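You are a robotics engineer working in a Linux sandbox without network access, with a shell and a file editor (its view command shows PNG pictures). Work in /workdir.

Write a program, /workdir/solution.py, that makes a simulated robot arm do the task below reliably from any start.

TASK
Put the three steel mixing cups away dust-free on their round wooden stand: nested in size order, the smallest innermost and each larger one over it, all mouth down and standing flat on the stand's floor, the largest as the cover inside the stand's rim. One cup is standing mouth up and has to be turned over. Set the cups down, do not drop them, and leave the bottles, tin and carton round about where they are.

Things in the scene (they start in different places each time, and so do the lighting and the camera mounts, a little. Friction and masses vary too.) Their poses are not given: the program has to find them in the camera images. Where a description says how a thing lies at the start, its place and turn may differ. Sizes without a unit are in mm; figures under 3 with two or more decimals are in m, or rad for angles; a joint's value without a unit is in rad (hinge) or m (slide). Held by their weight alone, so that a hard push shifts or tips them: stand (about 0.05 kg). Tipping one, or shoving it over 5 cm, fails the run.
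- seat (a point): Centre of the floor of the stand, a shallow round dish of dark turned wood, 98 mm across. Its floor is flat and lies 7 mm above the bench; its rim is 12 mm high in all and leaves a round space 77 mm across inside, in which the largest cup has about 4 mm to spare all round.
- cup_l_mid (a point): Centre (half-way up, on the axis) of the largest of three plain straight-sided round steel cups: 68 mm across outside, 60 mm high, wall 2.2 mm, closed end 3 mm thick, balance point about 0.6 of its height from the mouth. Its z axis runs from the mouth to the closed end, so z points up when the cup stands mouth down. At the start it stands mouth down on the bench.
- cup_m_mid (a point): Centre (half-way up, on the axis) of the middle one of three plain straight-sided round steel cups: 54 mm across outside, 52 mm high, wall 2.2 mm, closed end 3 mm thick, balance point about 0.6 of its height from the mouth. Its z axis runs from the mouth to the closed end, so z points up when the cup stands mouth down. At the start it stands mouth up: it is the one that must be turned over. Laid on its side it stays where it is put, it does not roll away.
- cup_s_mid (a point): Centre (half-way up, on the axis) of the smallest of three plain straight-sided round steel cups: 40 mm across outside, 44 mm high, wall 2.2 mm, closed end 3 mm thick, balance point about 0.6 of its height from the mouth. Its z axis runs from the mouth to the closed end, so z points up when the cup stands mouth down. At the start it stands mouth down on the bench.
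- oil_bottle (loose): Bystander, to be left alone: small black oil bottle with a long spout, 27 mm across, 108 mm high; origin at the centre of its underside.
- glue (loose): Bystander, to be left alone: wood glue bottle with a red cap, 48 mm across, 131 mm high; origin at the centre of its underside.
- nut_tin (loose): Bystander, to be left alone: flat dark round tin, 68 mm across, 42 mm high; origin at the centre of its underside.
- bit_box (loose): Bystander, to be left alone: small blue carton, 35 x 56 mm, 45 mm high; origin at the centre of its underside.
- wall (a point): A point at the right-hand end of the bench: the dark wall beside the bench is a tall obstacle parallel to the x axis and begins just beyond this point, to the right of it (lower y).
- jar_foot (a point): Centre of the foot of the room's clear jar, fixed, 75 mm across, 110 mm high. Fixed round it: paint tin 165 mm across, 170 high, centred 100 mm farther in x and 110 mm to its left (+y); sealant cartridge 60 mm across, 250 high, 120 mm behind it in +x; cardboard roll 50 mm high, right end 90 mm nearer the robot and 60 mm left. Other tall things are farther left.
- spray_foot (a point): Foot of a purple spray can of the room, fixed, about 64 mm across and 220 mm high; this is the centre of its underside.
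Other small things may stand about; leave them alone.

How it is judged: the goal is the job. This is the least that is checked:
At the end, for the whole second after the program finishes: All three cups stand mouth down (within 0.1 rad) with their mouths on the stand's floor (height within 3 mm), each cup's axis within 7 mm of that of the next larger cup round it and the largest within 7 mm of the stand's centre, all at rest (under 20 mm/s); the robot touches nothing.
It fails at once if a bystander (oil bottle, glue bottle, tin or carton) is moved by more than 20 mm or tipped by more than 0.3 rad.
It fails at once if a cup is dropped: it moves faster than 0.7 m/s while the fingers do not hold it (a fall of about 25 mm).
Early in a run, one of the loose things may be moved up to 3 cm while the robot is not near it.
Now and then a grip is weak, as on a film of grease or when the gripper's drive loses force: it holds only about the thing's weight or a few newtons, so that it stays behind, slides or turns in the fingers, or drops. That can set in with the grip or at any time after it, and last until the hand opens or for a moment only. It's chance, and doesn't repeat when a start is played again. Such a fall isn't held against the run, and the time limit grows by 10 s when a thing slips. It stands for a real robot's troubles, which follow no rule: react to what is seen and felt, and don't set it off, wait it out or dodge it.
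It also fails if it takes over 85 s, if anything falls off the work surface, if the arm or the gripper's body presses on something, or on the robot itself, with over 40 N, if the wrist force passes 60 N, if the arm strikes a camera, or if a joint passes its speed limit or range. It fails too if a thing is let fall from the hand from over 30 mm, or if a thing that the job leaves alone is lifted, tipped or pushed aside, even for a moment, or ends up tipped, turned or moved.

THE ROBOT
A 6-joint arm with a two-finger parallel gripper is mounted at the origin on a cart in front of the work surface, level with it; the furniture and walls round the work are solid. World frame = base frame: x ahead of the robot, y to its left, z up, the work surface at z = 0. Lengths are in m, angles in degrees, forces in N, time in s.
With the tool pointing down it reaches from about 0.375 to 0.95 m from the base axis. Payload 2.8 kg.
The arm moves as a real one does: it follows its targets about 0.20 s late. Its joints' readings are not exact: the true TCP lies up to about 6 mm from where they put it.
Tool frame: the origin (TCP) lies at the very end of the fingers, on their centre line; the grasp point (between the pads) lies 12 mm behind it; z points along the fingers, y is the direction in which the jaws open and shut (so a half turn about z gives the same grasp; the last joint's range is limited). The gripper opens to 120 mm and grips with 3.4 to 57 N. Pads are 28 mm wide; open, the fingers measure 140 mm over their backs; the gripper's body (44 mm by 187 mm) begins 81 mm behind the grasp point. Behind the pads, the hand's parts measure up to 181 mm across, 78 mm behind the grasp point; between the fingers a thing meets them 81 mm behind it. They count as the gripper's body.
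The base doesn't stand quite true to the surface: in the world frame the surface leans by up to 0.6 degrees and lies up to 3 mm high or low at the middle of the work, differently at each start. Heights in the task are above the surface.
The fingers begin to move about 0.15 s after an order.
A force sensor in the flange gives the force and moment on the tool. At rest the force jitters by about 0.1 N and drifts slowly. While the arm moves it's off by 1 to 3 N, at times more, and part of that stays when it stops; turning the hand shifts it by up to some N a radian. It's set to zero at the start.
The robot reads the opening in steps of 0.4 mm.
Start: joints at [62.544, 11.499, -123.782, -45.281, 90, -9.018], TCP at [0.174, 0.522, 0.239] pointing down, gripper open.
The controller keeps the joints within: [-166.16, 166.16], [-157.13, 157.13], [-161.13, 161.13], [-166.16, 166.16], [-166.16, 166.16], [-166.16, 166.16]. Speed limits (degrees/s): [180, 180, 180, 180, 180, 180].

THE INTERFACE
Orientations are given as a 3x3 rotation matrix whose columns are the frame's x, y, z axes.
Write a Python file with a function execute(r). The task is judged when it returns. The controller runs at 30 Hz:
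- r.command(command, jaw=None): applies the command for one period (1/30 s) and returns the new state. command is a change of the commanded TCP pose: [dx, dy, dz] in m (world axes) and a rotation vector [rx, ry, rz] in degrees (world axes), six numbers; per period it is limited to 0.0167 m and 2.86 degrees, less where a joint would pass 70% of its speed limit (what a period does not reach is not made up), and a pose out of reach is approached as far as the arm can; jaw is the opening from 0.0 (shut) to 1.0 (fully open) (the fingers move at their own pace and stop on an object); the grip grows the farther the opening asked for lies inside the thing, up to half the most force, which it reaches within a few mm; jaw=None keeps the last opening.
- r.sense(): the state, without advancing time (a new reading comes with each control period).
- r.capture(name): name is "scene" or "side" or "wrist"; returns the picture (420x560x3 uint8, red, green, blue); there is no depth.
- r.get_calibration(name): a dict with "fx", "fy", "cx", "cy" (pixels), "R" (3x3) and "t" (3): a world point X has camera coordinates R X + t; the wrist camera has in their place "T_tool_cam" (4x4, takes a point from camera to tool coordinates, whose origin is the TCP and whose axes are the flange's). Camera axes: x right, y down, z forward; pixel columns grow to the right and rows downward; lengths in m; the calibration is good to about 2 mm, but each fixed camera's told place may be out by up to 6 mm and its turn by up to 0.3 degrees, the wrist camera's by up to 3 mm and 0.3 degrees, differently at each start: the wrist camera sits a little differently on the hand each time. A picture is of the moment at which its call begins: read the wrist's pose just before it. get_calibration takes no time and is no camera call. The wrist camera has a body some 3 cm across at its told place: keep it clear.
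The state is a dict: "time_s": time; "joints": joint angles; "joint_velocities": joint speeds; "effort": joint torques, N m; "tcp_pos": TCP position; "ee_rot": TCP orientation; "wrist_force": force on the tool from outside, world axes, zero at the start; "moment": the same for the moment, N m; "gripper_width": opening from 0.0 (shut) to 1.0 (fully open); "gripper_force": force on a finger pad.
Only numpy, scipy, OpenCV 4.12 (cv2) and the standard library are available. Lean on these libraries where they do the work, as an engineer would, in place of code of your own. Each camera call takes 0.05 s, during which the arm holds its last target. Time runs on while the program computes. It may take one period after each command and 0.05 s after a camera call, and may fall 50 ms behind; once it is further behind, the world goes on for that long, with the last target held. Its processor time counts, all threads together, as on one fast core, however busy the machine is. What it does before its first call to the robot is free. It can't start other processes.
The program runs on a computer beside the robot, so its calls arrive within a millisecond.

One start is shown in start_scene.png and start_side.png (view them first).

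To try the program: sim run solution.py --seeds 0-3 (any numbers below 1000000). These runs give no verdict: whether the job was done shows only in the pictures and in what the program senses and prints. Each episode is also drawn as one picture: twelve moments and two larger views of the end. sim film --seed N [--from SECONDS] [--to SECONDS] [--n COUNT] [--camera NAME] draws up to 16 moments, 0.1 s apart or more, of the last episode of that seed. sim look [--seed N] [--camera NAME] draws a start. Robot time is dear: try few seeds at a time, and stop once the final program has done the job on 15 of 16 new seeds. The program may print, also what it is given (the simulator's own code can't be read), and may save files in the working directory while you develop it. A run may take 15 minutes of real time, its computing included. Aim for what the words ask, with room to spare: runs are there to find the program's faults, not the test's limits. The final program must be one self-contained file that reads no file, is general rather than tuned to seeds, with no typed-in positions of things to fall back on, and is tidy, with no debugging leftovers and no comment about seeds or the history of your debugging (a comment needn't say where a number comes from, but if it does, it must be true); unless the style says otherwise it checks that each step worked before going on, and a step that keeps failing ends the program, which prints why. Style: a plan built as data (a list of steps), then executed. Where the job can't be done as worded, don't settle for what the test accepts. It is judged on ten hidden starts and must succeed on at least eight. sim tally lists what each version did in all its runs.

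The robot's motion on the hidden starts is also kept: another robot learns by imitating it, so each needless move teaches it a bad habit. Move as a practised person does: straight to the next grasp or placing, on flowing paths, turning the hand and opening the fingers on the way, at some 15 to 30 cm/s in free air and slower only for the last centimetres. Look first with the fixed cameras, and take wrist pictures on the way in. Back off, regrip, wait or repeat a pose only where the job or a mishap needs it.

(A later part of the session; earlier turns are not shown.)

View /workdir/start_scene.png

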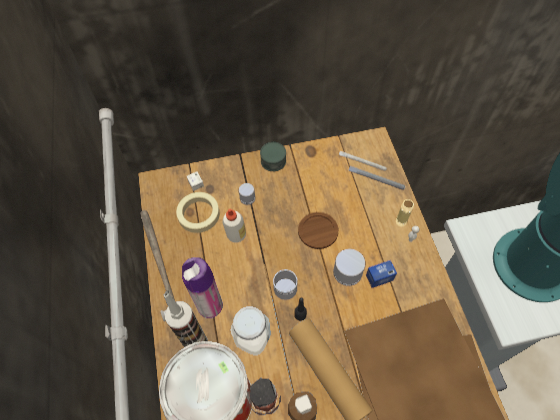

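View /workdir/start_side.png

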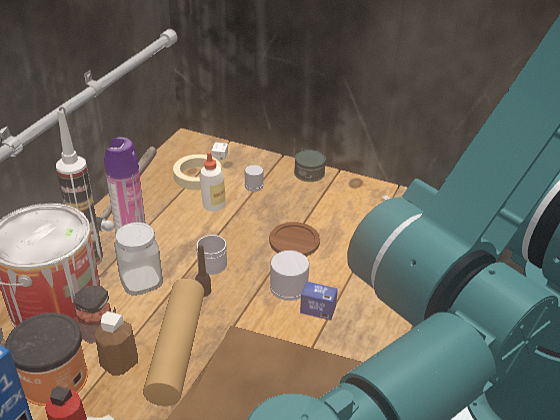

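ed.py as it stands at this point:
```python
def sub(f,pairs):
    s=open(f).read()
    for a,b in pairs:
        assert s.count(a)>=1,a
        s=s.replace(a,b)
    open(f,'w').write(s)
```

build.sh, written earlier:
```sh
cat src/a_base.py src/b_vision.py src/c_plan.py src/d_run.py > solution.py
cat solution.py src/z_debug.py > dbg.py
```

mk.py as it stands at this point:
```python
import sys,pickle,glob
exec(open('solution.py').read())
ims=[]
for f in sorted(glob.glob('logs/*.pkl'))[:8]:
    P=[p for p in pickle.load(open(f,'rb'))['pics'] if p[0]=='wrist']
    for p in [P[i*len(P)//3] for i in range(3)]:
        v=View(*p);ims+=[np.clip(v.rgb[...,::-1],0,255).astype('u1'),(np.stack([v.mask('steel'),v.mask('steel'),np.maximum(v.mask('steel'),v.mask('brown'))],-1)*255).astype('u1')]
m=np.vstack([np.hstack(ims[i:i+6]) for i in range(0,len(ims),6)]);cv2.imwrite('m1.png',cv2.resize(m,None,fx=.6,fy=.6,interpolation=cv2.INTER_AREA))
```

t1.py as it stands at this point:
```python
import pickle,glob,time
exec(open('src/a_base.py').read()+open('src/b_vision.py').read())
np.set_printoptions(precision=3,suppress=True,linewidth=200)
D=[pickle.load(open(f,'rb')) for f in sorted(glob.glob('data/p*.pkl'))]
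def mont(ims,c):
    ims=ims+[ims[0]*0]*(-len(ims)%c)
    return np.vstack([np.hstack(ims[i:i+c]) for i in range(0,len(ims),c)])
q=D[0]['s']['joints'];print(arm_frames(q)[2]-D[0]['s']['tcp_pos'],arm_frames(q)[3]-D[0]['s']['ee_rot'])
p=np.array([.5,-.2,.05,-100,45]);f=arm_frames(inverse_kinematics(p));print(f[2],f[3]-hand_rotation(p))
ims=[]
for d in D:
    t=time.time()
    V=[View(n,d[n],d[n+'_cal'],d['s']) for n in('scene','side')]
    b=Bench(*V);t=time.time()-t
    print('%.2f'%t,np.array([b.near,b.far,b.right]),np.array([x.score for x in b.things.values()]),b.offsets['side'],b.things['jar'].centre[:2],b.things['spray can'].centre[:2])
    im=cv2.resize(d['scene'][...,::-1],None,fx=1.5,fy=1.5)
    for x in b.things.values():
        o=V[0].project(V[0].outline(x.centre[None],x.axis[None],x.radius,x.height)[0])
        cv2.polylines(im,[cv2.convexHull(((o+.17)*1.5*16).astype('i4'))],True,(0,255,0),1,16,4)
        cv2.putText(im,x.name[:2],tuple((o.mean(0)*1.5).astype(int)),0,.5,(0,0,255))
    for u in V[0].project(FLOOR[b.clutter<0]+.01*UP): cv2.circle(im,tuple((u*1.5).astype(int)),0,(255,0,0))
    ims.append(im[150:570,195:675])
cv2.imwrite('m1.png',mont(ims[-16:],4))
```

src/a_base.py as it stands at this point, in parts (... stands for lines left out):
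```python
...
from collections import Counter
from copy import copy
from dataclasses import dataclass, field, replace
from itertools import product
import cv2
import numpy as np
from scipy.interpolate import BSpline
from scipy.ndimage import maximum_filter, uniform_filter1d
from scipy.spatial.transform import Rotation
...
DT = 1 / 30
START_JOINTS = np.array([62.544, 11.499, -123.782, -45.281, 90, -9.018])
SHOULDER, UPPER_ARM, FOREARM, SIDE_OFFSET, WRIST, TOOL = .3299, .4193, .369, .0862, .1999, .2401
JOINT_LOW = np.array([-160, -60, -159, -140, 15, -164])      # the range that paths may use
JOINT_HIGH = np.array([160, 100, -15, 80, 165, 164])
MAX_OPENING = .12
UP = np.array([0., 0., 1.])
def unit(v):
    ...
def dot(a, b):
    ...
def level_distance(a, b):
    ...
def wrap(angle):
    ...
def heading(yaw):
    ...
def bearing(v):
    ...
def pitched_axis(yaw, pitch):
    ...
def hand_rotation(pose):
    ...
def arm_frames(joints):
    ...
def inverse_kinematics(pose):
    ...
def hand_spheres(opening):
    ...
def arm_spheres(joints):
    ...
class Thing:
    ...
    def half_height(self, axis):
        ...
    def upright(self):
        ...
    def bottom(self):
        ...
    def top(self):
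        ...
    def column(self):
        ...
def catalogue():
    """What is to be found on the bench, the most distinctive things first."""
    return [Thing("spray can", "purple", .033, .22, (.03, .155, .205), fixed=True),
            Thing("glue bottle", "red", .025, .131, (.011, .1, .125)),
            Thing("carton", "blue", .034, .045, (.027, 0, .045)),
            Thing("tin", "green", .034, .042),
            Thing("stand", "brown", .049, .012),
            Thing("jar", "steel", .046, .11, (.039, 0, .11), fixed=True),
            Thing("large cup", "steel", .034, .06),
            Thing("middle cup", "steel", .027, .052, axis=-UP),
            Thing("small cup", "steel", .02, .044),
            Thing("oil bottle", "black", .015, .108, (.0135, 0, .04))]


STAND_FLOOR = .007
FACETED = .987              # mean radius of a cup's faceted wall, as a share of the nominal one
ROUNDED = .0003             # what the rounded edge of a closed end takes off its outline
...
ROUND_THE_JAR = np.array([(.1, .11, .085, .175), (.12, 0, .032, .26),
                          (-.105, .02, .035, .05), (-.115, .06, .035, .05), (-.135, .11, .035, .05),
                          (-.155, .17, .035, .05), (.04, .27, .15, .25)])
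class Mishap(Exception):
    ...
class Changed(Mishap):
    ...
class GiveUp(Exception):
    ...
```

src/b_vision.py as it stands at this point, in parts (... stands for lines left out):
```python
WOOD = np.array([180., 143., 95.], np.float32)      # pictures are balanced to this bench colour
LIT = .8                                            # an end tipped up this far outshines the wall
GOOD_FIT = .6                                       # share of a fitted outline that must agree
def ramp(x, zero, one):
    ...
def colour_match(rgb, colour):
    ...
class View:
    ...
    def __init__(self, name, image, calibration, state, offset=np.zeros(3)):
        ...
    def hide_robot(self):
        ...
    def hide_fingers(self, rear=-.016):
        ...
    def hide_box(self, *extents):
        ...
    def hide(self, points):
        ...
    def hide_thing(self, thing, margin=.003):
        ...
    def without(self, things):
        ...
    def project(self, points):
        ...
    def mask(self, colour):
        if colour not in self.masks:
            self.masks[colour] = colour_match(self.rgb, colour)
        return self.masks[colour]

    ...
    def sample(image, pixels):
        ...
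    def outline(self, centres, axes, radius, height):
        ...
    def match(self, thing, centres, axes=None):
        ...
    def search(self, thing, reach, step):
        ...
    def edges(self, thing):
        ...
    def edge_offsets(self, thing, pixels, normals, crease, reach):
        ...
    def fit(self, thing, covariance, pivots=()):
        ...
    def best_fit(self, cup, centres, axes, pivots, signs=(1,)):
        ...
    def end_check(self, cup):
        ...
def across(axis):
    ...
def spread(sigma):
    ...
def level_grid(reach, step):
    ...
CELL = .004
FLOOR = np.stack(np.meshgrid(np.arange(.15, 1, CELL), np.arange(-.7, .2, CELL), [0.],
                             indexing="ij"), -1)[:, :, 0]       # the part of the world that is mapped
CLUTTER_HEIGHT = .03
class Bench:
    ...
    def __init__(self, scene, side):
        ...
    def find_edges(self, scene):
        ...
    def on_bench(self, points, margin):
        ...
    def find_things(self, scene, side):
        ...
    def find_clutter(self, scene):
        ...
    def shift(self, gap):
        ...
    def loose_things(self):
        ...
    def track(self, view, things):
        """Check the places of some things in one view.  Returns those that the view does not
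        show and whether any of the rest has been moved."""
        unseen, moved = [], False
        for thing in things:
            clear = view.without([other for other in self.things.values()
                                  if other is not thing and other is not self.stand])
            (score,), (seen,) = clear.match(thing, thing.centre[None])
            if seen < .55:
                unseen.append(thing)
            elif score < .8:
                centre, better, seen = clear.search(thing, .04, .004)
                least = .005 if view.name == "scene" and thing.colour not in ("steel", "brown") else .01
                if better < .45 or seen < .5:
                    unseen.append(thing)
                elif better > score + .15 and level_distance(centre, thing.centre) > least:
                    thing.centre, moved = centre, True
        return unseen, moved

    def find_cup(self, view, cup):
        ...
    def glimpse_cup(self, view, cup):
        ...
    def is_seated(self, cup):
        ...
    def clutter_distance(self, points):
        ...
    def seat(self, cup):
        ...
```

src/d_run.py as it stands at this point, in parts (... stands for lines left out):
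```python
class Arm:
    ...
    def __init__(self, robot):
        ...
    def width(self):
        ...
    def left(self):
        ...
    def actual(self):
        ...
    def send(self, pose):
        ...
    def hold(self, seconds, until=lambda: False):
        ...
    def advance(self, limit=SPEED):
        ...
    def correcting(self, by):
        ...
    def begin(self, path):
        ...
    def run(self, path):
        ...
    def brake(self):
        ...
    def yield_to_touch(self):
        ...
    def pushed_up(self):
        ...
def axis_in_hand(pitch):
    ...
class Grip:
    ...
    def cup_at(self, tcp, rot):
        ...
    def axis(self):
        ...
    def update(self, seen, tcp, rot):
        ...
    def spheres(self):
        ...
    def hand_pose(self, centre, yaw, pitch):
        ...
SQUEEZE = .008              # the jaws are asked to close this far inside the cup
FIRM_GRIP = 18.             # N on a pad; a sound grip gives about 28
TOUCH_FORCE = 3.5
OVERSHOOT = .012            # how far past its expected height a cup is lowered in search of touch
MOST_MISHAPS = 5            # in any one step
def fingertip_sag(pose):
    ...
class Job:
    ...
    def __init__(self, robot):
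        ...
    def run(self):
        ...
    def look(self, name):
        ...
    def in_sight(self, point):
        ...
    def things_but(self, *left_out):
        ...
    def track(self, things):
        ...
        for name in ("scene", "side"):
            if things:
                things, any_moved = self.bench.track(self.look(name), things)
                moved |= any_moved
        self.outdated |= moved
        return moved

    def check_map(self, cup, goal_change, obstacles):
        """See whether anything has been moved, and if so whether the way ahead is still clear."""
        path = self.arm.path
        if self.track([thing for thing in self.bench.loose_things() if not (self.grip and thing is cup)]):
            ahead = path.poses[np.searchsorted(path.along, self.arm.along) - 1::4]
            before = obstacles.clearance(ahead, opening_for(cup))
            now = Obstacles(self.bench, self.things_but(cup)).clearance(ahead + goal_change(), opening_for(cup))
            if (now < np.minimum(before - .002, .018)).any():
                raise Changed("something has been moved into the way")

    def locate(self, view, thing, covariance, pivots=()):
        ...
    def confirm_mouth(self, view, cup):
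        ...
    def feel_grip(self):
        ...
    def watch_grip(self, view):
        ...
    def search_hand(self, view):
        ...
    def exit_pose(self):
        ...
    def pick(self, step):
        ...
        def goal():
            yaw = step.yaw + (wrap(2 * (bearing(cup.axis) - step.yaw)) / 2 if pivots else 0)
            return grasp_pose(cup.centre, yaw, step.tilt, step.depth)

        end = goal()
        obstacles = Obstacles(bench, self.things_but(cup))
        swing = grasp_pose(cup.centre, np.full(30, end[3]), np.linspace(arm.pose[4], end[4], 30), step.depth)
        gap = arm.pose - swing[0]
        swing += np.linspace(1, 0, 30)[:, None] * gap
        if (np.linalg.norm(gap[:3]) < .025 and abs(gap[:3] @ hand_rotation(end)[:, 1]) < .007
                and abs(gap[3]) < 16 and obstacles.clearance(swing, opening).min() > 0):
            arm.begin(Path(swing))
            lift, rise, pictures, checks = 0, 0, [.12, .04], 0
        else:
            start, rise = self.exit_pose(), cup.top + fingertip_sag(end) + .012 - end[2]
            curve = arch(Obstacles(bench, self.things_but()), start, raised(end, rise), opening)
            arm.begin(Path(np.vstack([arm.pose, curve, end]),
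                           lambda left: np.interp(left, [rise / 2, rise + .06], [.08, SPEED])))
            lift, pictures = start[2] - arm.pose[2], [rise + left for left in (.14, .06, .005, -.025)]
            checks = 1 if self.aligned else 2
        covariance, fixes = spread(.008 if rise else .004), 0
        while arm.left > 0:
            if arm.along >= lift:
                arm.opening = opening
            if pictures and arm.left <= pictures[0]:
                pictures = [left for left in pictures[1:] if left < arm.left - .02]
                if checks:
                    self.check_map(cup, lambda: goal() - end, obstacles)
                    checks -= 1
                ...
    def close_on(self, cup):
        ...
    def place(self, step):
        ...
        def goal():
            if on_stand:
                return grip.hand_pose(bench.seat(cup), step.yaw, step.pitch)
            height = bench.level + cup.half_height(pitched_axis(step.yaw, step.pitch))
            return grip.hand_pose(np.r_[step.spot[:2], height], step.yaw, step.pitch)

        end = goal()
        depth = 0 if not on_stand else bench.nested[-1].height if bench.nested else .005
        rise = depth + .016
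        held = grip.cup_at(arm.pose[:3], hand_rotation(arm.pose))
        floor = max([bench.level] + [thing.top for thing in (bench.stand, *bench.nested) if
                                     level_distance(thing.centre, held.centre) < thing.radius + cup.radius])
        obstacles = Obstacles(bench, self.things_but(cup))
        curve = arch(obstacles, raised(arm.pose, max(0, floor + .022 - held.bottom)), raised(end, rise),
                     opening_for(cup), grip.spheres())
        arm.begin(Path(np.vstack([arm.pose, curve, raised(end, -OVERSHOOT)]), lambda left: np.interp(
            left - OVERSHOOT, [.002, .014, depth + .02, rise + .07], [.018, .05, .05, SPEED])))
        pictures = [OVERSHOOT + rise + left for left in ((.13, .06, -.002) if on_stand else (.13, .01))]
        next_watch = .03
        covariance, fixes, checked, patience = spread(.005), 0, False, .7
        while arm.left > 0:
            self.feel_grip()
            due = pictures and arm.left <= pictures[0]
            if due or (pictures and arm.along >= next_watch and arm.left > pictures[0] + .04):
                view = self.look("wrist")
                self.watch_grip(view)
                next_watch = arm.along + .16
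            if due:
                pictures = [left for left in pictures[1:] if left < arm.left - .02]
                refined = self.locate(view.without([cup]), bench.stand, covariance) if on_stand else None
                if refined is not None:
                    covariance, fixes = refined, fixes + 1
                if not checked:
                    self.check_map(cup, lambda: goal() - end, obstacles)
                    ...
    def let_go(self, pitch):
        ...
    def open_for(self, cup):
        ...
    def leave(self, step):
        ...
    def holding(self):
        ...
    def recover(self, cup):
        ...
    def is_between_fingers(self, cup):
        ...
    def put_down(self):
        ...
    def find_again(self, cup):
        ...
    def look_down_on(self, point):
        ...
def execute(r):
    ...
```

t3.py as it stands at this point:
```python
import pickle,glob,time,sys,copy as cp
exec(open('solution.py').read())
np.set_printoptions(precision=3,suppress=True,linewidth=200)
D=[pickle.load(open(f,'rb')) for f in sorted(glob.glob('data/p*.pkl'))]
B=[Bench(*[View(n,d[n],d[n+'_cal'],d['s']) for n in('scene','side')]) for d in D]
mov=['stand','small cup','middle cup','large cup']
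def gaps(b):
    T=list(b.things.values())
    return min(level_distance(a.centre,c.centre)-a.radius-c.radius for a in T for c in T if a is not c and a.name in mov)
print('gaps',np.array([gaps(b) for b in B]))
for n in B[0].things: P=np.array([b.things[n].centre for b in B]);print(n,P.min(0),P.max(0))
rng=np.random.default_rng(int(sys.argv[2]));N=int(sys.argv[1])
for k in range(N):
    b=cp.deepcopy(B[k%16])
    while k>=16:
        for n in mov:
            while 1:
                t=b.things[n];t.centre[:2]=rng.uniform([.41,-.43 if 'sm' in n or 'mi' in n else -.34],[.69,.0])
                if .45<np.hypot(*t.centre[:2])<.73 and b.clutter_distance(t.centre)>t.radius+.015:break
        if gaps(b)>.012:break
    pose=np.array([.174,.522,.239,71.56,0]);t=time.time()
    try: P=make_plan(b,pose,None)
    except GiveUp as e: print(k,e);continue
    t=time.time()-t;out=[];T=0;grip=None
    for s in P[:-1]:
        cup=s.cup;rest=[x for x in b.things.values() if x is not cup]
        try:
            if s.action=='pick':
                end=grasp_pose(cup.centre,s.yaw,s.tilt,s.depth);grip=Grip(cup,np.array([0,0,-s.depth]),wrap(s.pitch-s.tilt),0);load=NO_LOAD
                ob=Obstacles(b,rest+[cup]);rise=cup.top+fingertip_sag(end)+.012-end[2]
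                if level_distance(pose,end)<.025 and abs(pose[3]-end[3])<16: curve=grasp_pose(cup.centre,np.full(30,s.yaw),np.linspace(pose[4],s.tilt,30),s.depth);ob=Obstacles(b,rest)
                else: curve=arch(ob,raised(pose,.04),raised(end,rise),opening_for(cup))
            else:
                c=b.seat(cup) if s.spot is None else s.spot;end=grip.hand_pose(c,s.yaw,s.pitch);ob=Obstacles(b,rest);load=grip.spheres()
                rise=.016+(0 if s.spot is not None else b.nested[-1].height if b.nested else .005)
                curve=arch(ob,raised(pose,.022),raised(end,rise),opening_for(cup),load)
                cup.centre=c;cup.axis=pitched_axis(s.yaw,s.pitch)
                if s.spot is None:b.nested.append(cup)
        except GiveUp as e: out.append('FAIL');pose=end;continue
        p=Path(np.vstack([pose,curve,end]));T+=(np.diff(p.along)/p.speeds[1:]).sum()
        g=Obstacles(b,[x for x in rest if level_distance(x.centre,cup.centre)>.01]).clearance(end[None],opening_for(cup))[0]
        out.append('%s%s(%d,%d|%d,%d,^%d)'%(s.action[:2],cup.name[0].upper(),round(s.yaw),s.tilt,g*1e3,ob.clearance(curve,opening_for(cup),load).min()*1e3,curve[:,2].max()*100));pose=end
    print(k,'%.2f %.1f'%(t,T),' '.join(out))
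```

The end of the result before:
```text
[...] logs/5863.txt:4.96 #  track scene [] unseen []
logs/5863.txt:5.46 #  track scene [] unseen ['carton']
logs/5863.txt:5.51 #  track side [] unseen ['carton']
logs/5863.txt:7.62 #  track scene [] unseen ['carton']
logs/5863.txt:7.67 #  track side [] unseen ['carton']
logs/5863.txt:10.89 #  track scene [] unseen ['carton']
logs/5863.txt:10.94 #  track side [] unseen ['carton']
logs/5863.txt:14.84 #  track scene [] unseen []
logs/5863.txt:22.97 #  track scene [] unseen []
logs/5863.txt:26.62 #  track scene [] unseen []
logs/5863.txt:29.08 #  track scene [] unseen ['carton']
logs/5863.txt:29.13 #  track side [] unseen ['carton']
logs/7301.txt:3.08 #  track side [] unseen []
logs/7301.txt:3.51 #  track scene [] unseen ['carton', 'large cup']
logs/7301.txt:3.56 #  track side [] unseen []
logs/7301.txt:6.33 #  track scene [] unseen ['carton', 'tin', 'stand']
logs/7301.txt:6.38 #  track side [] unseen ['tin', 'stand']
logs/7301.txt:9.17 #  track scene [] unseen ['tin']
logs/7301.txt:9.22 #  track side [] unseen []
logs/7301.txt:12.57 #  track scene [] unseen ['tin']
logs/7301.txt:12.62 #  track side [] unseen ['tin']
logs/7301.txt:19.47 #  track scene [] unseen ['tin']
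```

```bash
cd /workdir; cat > tr.py <<'E'
import sys,pickle,glob
exec(open('solution.py').read())
ims=[];seenf=set()
for f in sorted(glob.glob('logs/*.pkl')+glob.glob('old/*.pkl')):
    if f[-8:] in seenf: continue
    seenf.add(f[-8:])
    L=pickle.load(open(f,'rb'));V0=[View(*p) for p in L['pics'][:2]];b=Bench(*V0)
    V=[View(*p,b.offsets[p[0]]) for p in L['pics'] if p[0]!='wrist'][:12]
    for n in sys.argv[1].split(','):
        t=b.things[n];o=[]
        for v in V:
            c=v.without([x for x in b.things.values() if x is not t and x is not b.stand]);(sc,),(seen,)=c.match(t,t.centre[None])
            if seen<.55: continue
            p,bt,_=c.search(t,.04,.004);o.append('%s%02d/%02d:%d'%(v.name[1],sc*99,bt*99,level_distance(p,t.centre)*1e3))
        print(f[-8:-4],n[:3],' '.join(o))
        for v in V0:
            u=v.project(t.centre);cr=lambda a:cv2.resize(cv2.getRectSubPix(a,(70,70),tuple(u)),(140,140))
            ims+=[cr(np.clip(v.rgb[...,::-1],0,255).astype('u1')),cr(np.dstack([(v.mask(t.colour)*255).astype('u1')]*3))]
ims+=[ims[0]*0]*(-len(ims)%16);cv2.imwrite('m1.png',np.vstack([np.hstack(ims[i:i+16]) for i in range(0,len(ims),16)]))
E
python3 tr.py "carton,tin,glue bottle,oil bottle"
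```

View /workdir/m1.png

```text
0424 car c60/60:0 i18/31:10 c61/64:4 i19/32:10 c61/61:0 i17/31:10 i17/32:10 c60/60:0 i17/31:10
0424 tin c98/98:0 i51/51:2 c97/97:0 c97/97:0 c97/97:0 c97/97:0
0424 glu c73/73:0 i36/48:5 c64/72:4 c63/72:4 i30/62:8 c63/72:4 i31/51:5 c63/72:4 c63/71:4 i32/51:5
0424 oil c91/91:0 i23/45:29 c91/91:0 i23/45:29 c91/91:0 i23/45:29 c91/91:0 i23/45:29 c91/91:0 i23/44:29 c91/91:0 i23/45:29
2087 car c74/74:0 c74/74:0 i32/38:4 c74/74:0 i32/38:4 c74/74:0 c74/74:0 c74/74:0 c74/74:0 c74/74:0 c70/70:0
2087 tin c97/97:2 i36/36:0 c97/97:2 i46/46:0 c97/97:2 i44/44:0 c97/97:2 c97/97:2 c97/97:2 c97/97:2 c97/97:2 c96/96:2
2087 glu c93/98:4 i49/53:4 c94/94:2 i47/50:4 c94/94:0 i46/49:4 c94/94:0 c94/94:0 c93/93:0 c94/94:0 c94/94:2 c94/94:0
2087 oil c90/90:0 i27/42:24 c90/90:0 i28/44:24 c90/90:0 i27/43:24 c90/90:0 c90/90:0 c90/90:0 c90/90:0 c90/90:0 c90/90:0
5535 car c57/57:1 i45/54:8 c59/59:1 i45/55:8 c57/57:1 i45/55:8 c56/56:1 c58/58:1 i45/55:8 c57/57:0
5535 tin c94/94:0 i87/88:2 c94/94:0 c94/94:2
5535 glu c75/75:0 i25/51:8 c59/68:4 c59/68:4 c59/68:4 i23/47:8 c59/69:4 c59/68:4 i36/88:12 c59/68:4
5535 oil c89/89:0 i66/74:4 i64/71:4 c89/89:0 i64/71:4 c89/89:0 i64/71:4 c89/89:0 c89/89:0 i64/71:4 c89/89:0
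5863 car c44/44:2 c44/44:0 i23/39:10 c44/44:0 i23/39:10 c44/44:2 c44/44:2 i22/40:8 c44/44:1 i24/39:10
5863 tin c74/74:0 i58/58:0 c76/77:12 i71/71:0 c76/76:0 c75/75:0 i74/74:0 c77/77:0 i71/71:0 c76/76:0
5863 glu c75/75:0 i42/49:4 c60/68:4 i34/51:4 c60/68:4 i34/51:4 c59/67:4 c60/68:4 i34/51:4 c60/68:4 i34/51:4 c60/69:4
5863 oil c81/81:0 i19/35:40 c81/81:0 i19/36:40 c81/81:0 i19/36:40 c81/81:0 c81/81:0 i19/36:40 c81/81:0 i19/36:40 c81/81:0
7301 car c67/67:2 i64/64:0 i63/63:0 i63/63:2 c67/67:0 i63/63:2 i63/63:2
7301 tin c91/91:0 i80/80:0 c92/92:0 c92/92:0 i83/84:2
7301 glu c74/74:0 i31/48:4 c65/73:4 c65/74:4 c65/73:4 i40/48:4 c65/73:4 i39/48:4 c65/73:4 i40/49:4
7301 oil c89/89:0 i63/74:6 c89/89:0 i64/75:4 c89/89:0 i64/75:6 c89/89:0 i64/75:4 c89/89:0 i64/75:4 c89/89:0 i64/75:6
8343 car c55/55:2 c59/59:2 i09/28:37 c54/54:1 i08/28:37 c60/60:2 i09/28:37 i08/28:37 c53/53:2 c51/51:2
8343 tin c64/64:10 i26/38:6 i32/47:6 i30/45:6 c64/64:10 c67/67:0 c67/67:10
8343 glu c76/76:0 i39/44:3 c59/78:4 i41/43:1 c58/77:4 i42/45:2 c53/71:4 c58/77:4 c60/78:4
8343 oil c89/89:0 i37/37:2 c89/89:0 i52/52:2 c89/89:0 i49/49:1 c94/94:0 i49/49:1 c89/89:0 c89/89:0
8493 car c45/45:1 c40/60:20 i08/32:20 i09/30:8 c48/48:1 i08/31:19 i08/39:39 c55/61:4
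8493 tin c68/68:6 i52/52:1 c68/68:6 c67/67:9 c83/83:0 c64/78:23 c72/74:2
8493 glu c81/81:0 i46/50:8 c77/79:2 c77/79:2 i38/70:10 c74/78:4 i40/51:8 c74/77:4 i41/52:8 c75/78:2 i39/51:8 c74/77:4
8493 oil c91/91:0 i62/62:6 c91/91:0 c91/91:0 i63/63:5 c91/91:0 i63/63:6 c91/91:0 i63/63:5 c91/91:0 i63/63:5 c91/91:0
9706 car c47/47:0 i29/57:19 i29/57:19 c54/54:0 i29/57:19 c47/47:8 i28/57:19 c47/47:8 c47/47:8
9706 tin c75/75:0 i93/93:2 c74/74:0 c82/82:0 c91/91:2 c80/80:0
9706 glu c81/81:0 i41/49:4 c69/78:4 c69/78:4 c69/77:4 i43/49:4 c69/78:4 i43/48:4 c69/78:4 c69/78:4
9706 oil c90/90:0 i76/77:2 c90/90:0 i76/78:2 c90/90:0 i75/77:2 c90/90:0 i76/78:2 c90/90:0 i76/78:2 c90/90:0 c90/90:0
1229 car c60/60:0 c62/62:2 c60/60:2 c69/69:0 c61/61:2 c63/63:0 c62/62:2 c61/61:2
1229 tin c69/69:0 i48/48:2 c87/87:2 c68/68:0 c81/81:0 c73/73:0 c72/72:0
1229 glu c75/75:0 i46/51:4 c59/71:4 c60/72:5 c60/72:4 c60/72:5 c59/71:5 c59/71:5 c60/72:5 c60/72:5
1229 oil c92/92:0 i21/41:34 c92/92:0 c92/92:0 c91/91:0 c91/91:0 c92/92:0 c91/91:0 c91/91:0 c91/91:0
1598 car c61/61:0 i42/57:8 c61/61:0 c61/61:0 c61/61:0 c61/61:0 c61/61:0 c61/61:0
1598 tin c98/98:0 i92/92:0 c97/97:0 c98/98:0 c98/98:2 c98/98:0
1598 glu c87/87:0 i59/59:2 c65/81:4 c65/81:4 c65/81:4 c65/81:4 c65/81:4 c65/81:4 c65/81:4 c65/81:4
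1598 oil c91/91:0 i78/78:2 c91/91:0 c91/91:0 c91/91:0 c91/91:0 c91/91:0 c91/91:0 c91/91:0 c91/91:0
3154 car c61/61:1 c60/60:1 c61/61:1 c67/74:4 c61/61:0 c60/60:2 c60/63:2
3154 tin c93/93:0 i85/85:2 c96/96:0 c96/96:0 c94/94:0 c95/95:0 c96/96:0 c95/95:0 c95/95:0 c94/94:0
3154 glu c77/77:0 i34/47:5 c52/76:4 c52/76:4 c52/76:4 c52/76:4 c52/76:4 c53/77:4 c53/76:4 c52/77:4
3154 oil c90/90:0 i76/76:0 c90/90:0 c90/90:0 c90/90:0 c90/90:0 c90/90:0 c90/90:0 c90/90:0 c90/90:0
4114 car c73/73:0 c72/72:0 c75/75:2 c72/72:2 c73/73:0
4114 tin c98/98:0 i79/95:5 c98/98:0 c98/98:0 c98/98:0 c98/98:0 c98/98:0 c98/98:0
4114 glu c74/74:0 i27/49:11 c64/74:4 c64/75:4 c64/74:4 c63/73:4 c64/74:4 c63/73:4 c64/74:4 c64/74:4
4114 oil c90/90:0 i62/73:5 c90/90:0 c90/90:0 c90/90:0 c90/90:0 c90/90:0 c90/90:0 c90/90:0 c90/90:0
7450 car c47/47:1 c49/49:1 c48/48:1 c48/48:1 c48/48:1 c47/47:1 c47/47:1 c48/48:1 c48/48:1
7450 tin c64/64:0 c79/79:2
7450 glu c74/74:0 i53/56:2 c57/74:4 c56/73:4 c55/73:4 c59/72:4 c57/74:4 c56/74:4 c56/74:4 c57/74:4
7450 oil c90/90:0 i59/75:4 c90/90:0 c90/90:0 c90/90:0 c90/90:0 c90/90:0 c90/90:0 c90/90:0 c90/90:0
```

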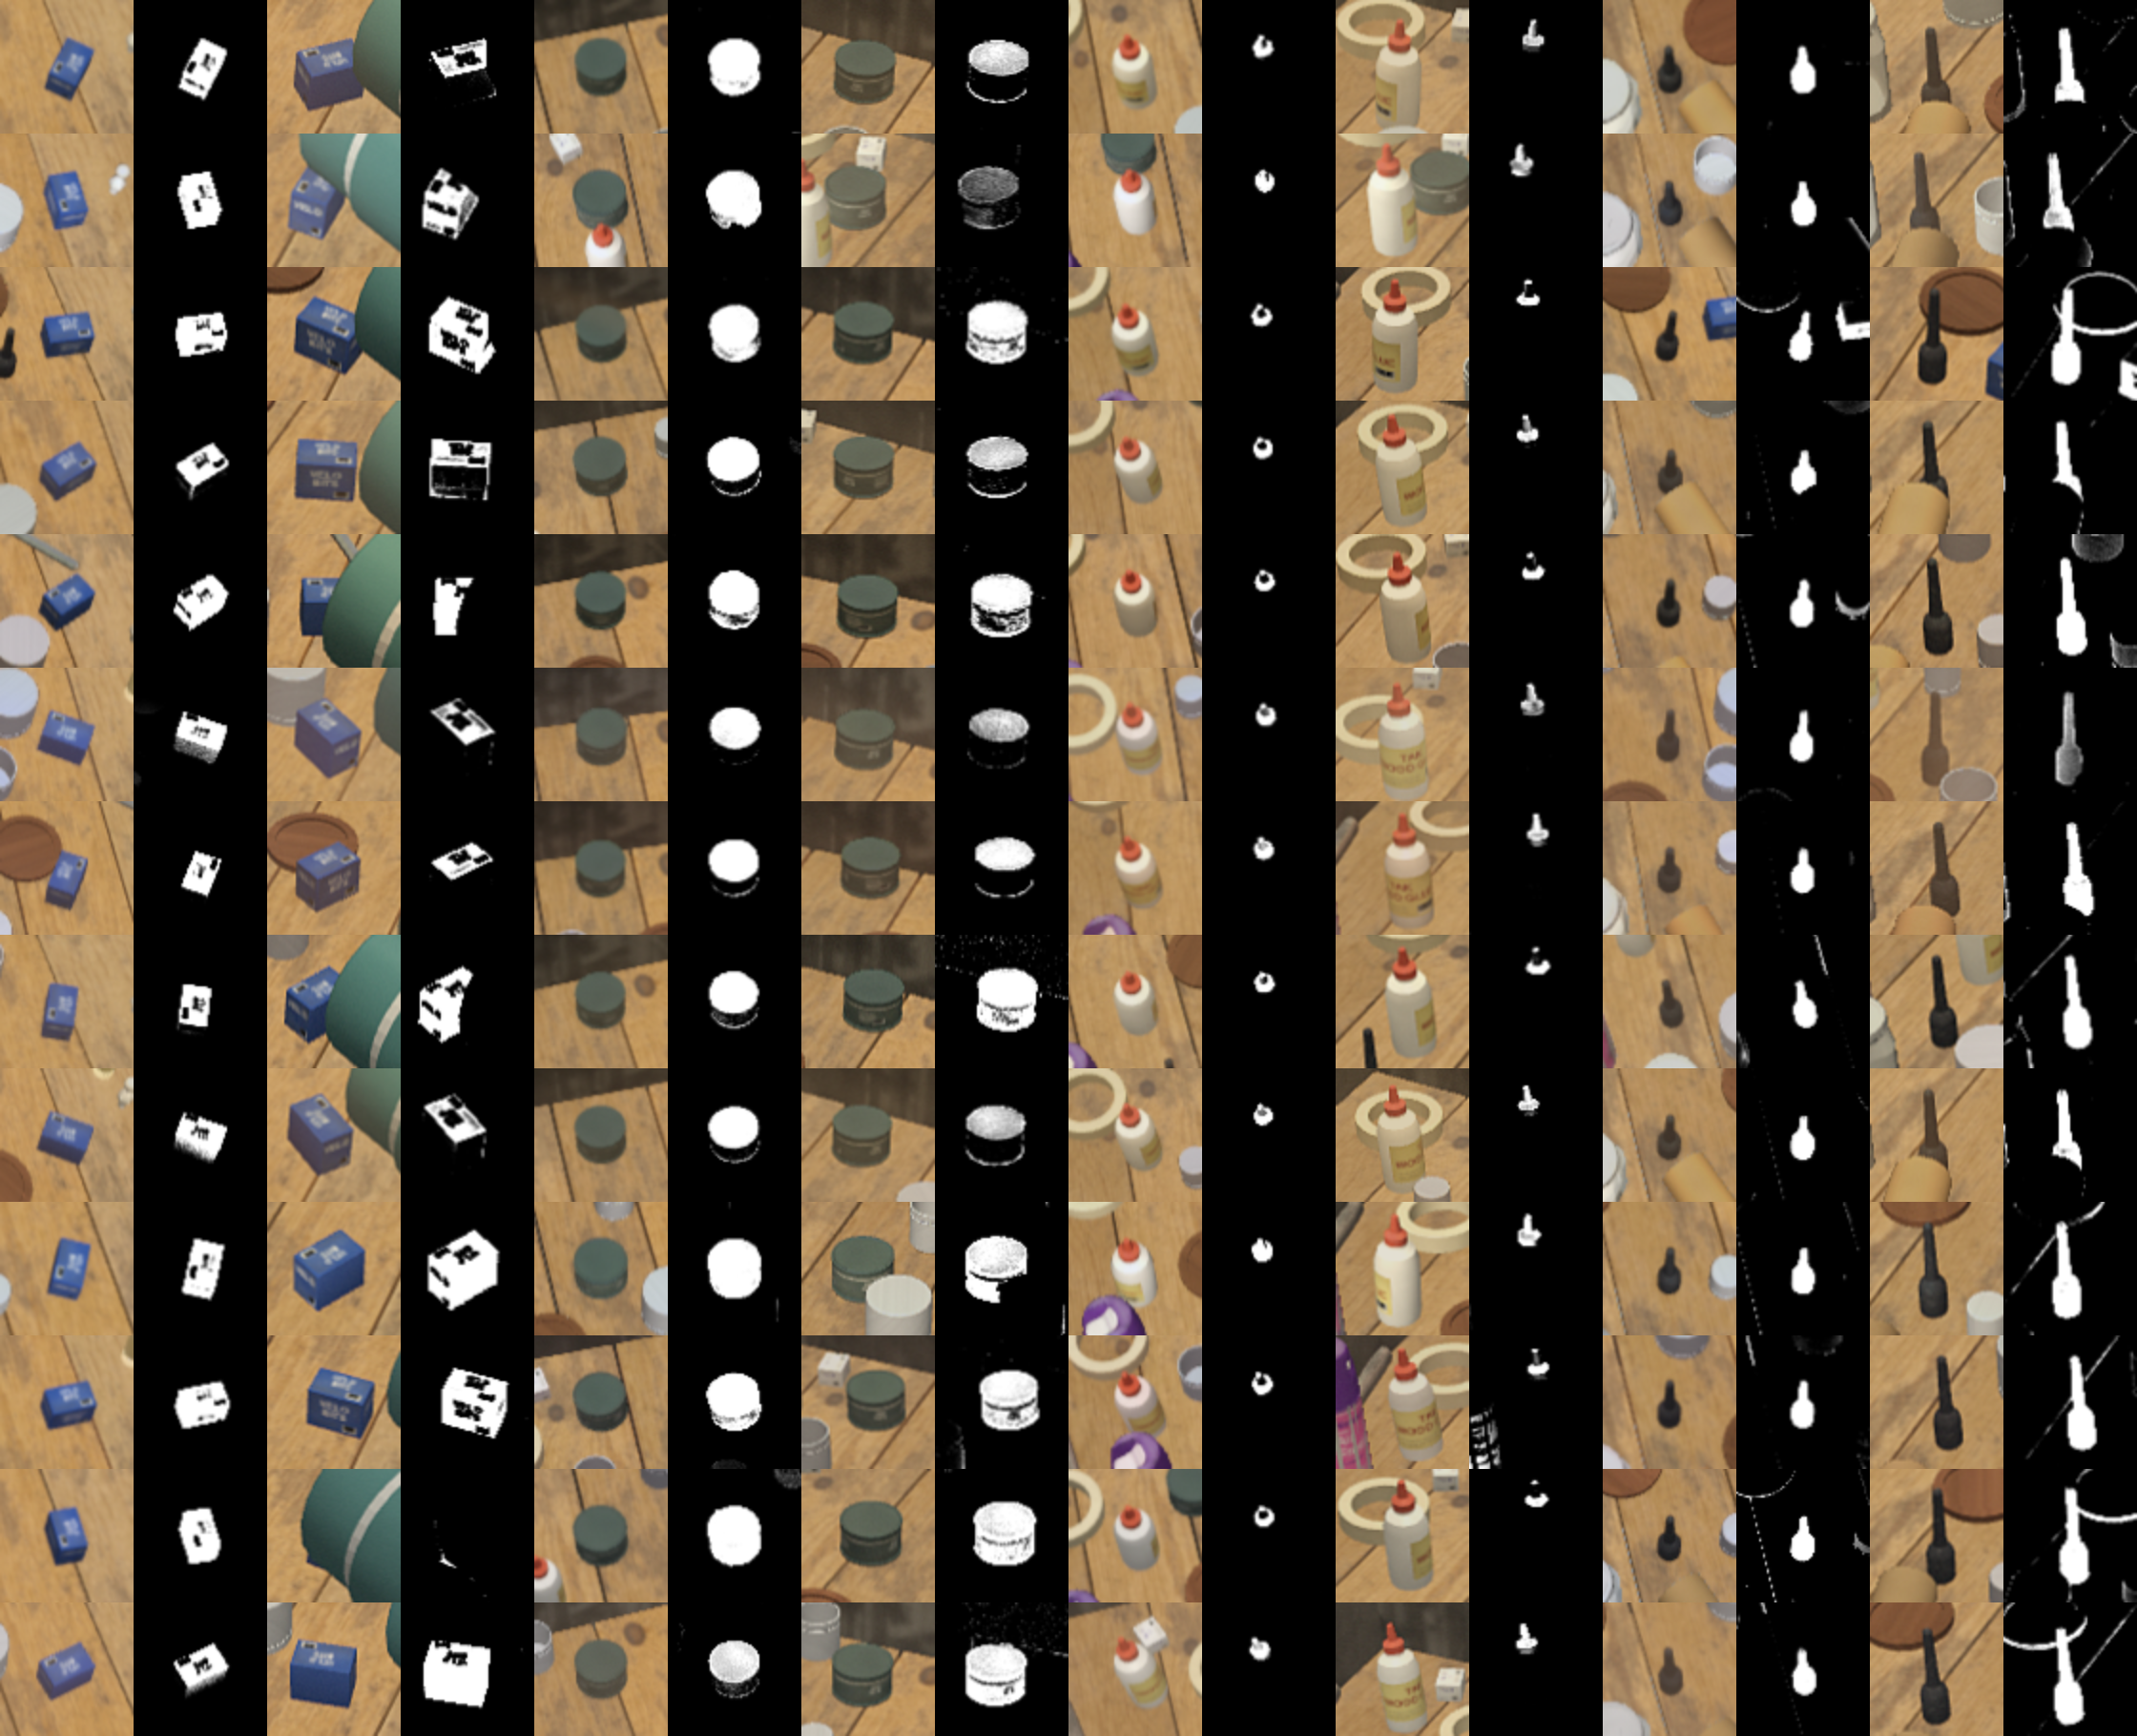

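```bash
cd /workdir; python3 - <<'E'
from ed import sub
sub('src/a_base.py',[("(.011, .1, .125)","(.012, .094, .112)")])
sub('src/b_vision.py',[("""            self.masks[colour] = colour_match(self.rgb, colour)
""","""            mask = colour_match(self.rgb, colour)
            if colour in ("blue", "green"):     # shaded sides lose their hue: take in what is below a top
                tops = cv2.morphologyEx(mask, cv2.MORPH_OPEN, np.ones((3, 3)))
                below = cv2.dilate(tops, np.ones((int(self.focal[0] / 32), 1)), anchor=(0, int(self.focal[0] / 32) - 1))
                mask = np.maximum(mask, below * ramp(self.rgb[..., 0] - self.rgb[..., 2], 50, 35))
            self.masks[colour] = mask
"""),
("""                least = .005 if view.name == "scene" and thing.colour not in ("steel", "brown") else .01
                if better < .45 or seen < .5:""","""                if better < .6 or seen < .6:"""),
("level_distance(centre, thing.centre) > least","level_distance(centre, thing.centre) > .008"),
("""            if seen < .55:
                unseen""","""            if seen < .6:
                unseen"""),
])
sub('src/d_run.py',[
("""    def check_map(self, cup, goal_change, obstacles):
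        \"\"\"See whether anything has been moved, and if so whether the way ahead is still clear.\"\"\"""","""    def check_map(self, cup, known, goal_change, obstacles):
        \"\"\"See whether anything but the known things has been moved, and if so whether the way
        ahead is still clear.\"\"\""""),
("if not (self.grip and thing is cup)]","if thing not in known]"),
("""                    self.check_map(cup, lambda: goal() - end, obstacles)
                    checks""","""                    self.check_map(cup, [cup] if fixes else [], lambda: goal() - end, obstacles)
                    checks"""),
("""                    self.check_map(cup, lambda: goal() - end, obstacles)
                    checked""","""                    self.check_map(cup, [cup, bench.stand] if fixes else [cup], lambda: goal() - end, obstacles)
                    checked"""),
])
E
sh build.sh; python3 tr.py "carton,tin,glue bottle"; sed -i 's/except GiveUp as e: print(k,e);continue/except GiveUp as e: print(k,e,{n[:3]:t.centre[:2] for n,t in b.things.items()});continue/' t3.py;  python3 t3.py 100 1 | grep -E "FAIL|room"
```

View /workdir/m1.png

```text
0424 car c62/65:0 i58/64:4 c60/67:5 i58/63:4 c62/66:0 i60/66:4 i58/62:4 c62/66:0 i60/63:4
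0424 tin c98/98:0 i82/82:0 c98/98:0 c98/98:0 c98/99:2 c98/98:0
0424 glu c81/81:0 i38/48:5 c68/79:4 c67/79:4 i25/65:10 c67/79:4 i33/54:8 c67/79:4 c67/78:4 i34/54:8
2087 car c76/76:0 c76/76:0 i63/67:4 c76/76:0 i62/66:4 c76/76:0 c76/76:0 c76/76:0 c76/76:0 c76/76:0 c71/71:2
2087 tin c98/98:2 i44/44:2 c98/98:2 i58/58:0 c98/98:2 i53/53:0 c98/98:2 c98/98:2 c98/98:2 c98/98:2 c98/98:2 c97/98:2
2087 glu c96/98:2 i46/55:4 c95/95:2 i41/52:3 c95/95:2 i41/51:3 c95/95:2 c95/95:2 c95/95:2 c95/95:2 c95/95:2 c95/95:2
5535 car c68/68:0 i57/62:2 c69/69:4 i57/62:2 c68/68:0 i57/62:2 c68/68:0 c68/68:0 i57/61:2 c68/68:0
5535 tin c98/98:0 i97/97:2 c98/98:0 c98/98:2
5535 glu c83/83:0 i31/50:16 c62/74:4 c62/74:4 c62/74:4 i32/49:16 c63/74:4 c62/74:4 i35/91:17 c62/74:4
5863 car c71/71:0 c70/70:4 i60/66:2 c71/71:2 i60/66:2 c71/71:4 c71/71:2 i60/66:2 c70/70:4 i60/66:2
5863 tin c95/95:0 i81/81:0 c95/95:1 i98/98:2 c95/95:0 c95/95:0 i98/98:0 c95/95:0 i98/98:0 c95/95:0
5863 glu c84/84:0 i25/54:11 c66/74:4 i17/49:11 c66/74:4 i17/49:11 c66/74:4 c66/74:4 i17/50:11 c66/74:4 i16/50:11 c67/75:4
7301 car c71/71:0 i64/64:4 i64/64:4 i64/64:4 c71/71:0 i64/64:4 i64/64:4
7301 tin c99/99:2 i94/94:2 c99/99:2 c99/99:2 i96/98:2
7301 glu c84/84:0 i26/53:8 c68/84:4 c69/85:4 c69/85:4 i29/51:8 c69/84:4 i29/52:8 c69/85:4 i29/52:8
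8343 car c69/71:4 c69/70:4 i44/54:12 c69/71:4 i44/51:12 c69/70:4 i46/52:12 i44/53:7 c69/70:4 c69/70:4
8343 tin c98/98:0 i68/68:2 i75/75:2 i78/78:2 c98/98:0 c98/98:2 c98/98:0
8343 glu c83/83:0 i43/44:2 c62/83:4 i37/48:6 c62/83:4 i37/48:6 c56/77:4 c62/83:4 c63/84:4
8493 car c69/69:0 c78/78:0 i62/70:11 i62/68:11 c69/69:0 i63/68:11 i60/79:12 c63/63:0
8493 tin c99/99:0 i93/93:2 c98/98:0 c99/99:0 c99/99:0 c99/99:0 c99/99:0
8493 glu c87/87:0 i46/54:11 c77/84:4 c77/84:4 i44/70:14 c74/82:4 i42/56:14 c74/82:4 i43/57:14 c75/83:4 i42/56:14 c74/82:4
9706 car c57/62:0 i55/64:2 i55/64:2 c53/64:5 i55/64:2 c57/62:0 i55/64:2 c57/62:0 c57/62:0
9706 tin c98/98:0 i97/97:2 c98/98:2 c98/98:0 c98/98:0 c98/98:2
9706 glu c89/89:0 i26/54:11 c71/86:4 c71/86:4 c72/86:4 i12/56:11 c72/86:4 i16/53:10 c72/86:4 c72/86:4
1229 car c73/73:0 c73/73:0 c73/73:0 c76/76:0 c72/72:0 c72/72:0 c72/72:0 c73/73:0
1229 tin c98/98:0 i76/76:2 c99/99:2 c99/99:0 c99/99:0 c99/99:0 c98/98:0
1229 glu c83/83:0 i36/51:7 c61/81:5 c62/82:5 c62/81:5 c62/82:5 c62/81:5 c61/81:5 c62/81:5 c62/82:5
1598 car c65/65:0 i61/62:2 c65/65:0 c65/65:0 c65/65:0 c65/65:0 c65/65:0 c65/65:0
1598 tin c98/98:0 i95/95:0 c98/98:0 c98/98:0 c98/98:2 c98/98:0
1598 glu c92/92:0 i55/63:5 c69/85:4 c69/85:4 c69/86:4 c69/86:4 c69/86:4 c69/86:4 c69/85:4 c69/86:4
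3154 car c66/66:2 c66/66:2 c66/66:2 c68/75:6 c65/66:2 c65/65:2 c67/67:2
3154 tin c98/98:0 i94/94:2 c98/98:0 c98/98:0 c98/98:0 c97/97:0 c98/98:0 c98/98:0 c98/98:0 c98/98:0
3154 glu c84/84:0 i27/48:15 c55/82:4 c55/82:4 c55/83:4 c55/82:4 c55/82:4 c56/83:4 c56/83:4 c56/83:4
4114 car c75/75:0 c75/75:0 c76/76:2 c75/75:0 c75/75:0
4114 tin c98/98:0 i87/97:7 c98/98:0 c98/98:0 c98/98:0 c98/98:0 c99/99:0 c98/98:0
4114 glu c83/83:0 i26/50:19 c66/84:4 c66/84:4 c66/84:4 c65/83:4 c66/83:4 c65/83:4 c65/83:4 c66/83:4
7450 car c67/67:0 c67/67:0 c67/67:0 c67/67:0 c67/67:0 c67/67:0 c67/67:0 c67/67:0 c67/67:0
7450 tin c90/90:0 c90/90:2
7450 glu c82/82:0 i51/61:8 c58/81:4 c57/80:4 c57/80:4 c61/79:4 c58/81:4 c57/81:4 c58/81:4 c58/81:4
19 there is no room to bring the small cup to the stand {'spr': array([ 0.753, -0.077]), 'glu': array([ 0.669, -0.234]), 'car': array([ 0.326, -0.187]), 'tin': array([ 0.485, -0.416]), 'sta': array([ 0.531, -0.245]), 'jar': array([0.67 , 0.024]), 'lar': array([ 0.474, -0.078]), 'mid': array([ 0.635, -0.307]), 'sma': array([ 0.593, -0.023]), 'oil': array([ 0.544, -0.044])}
```

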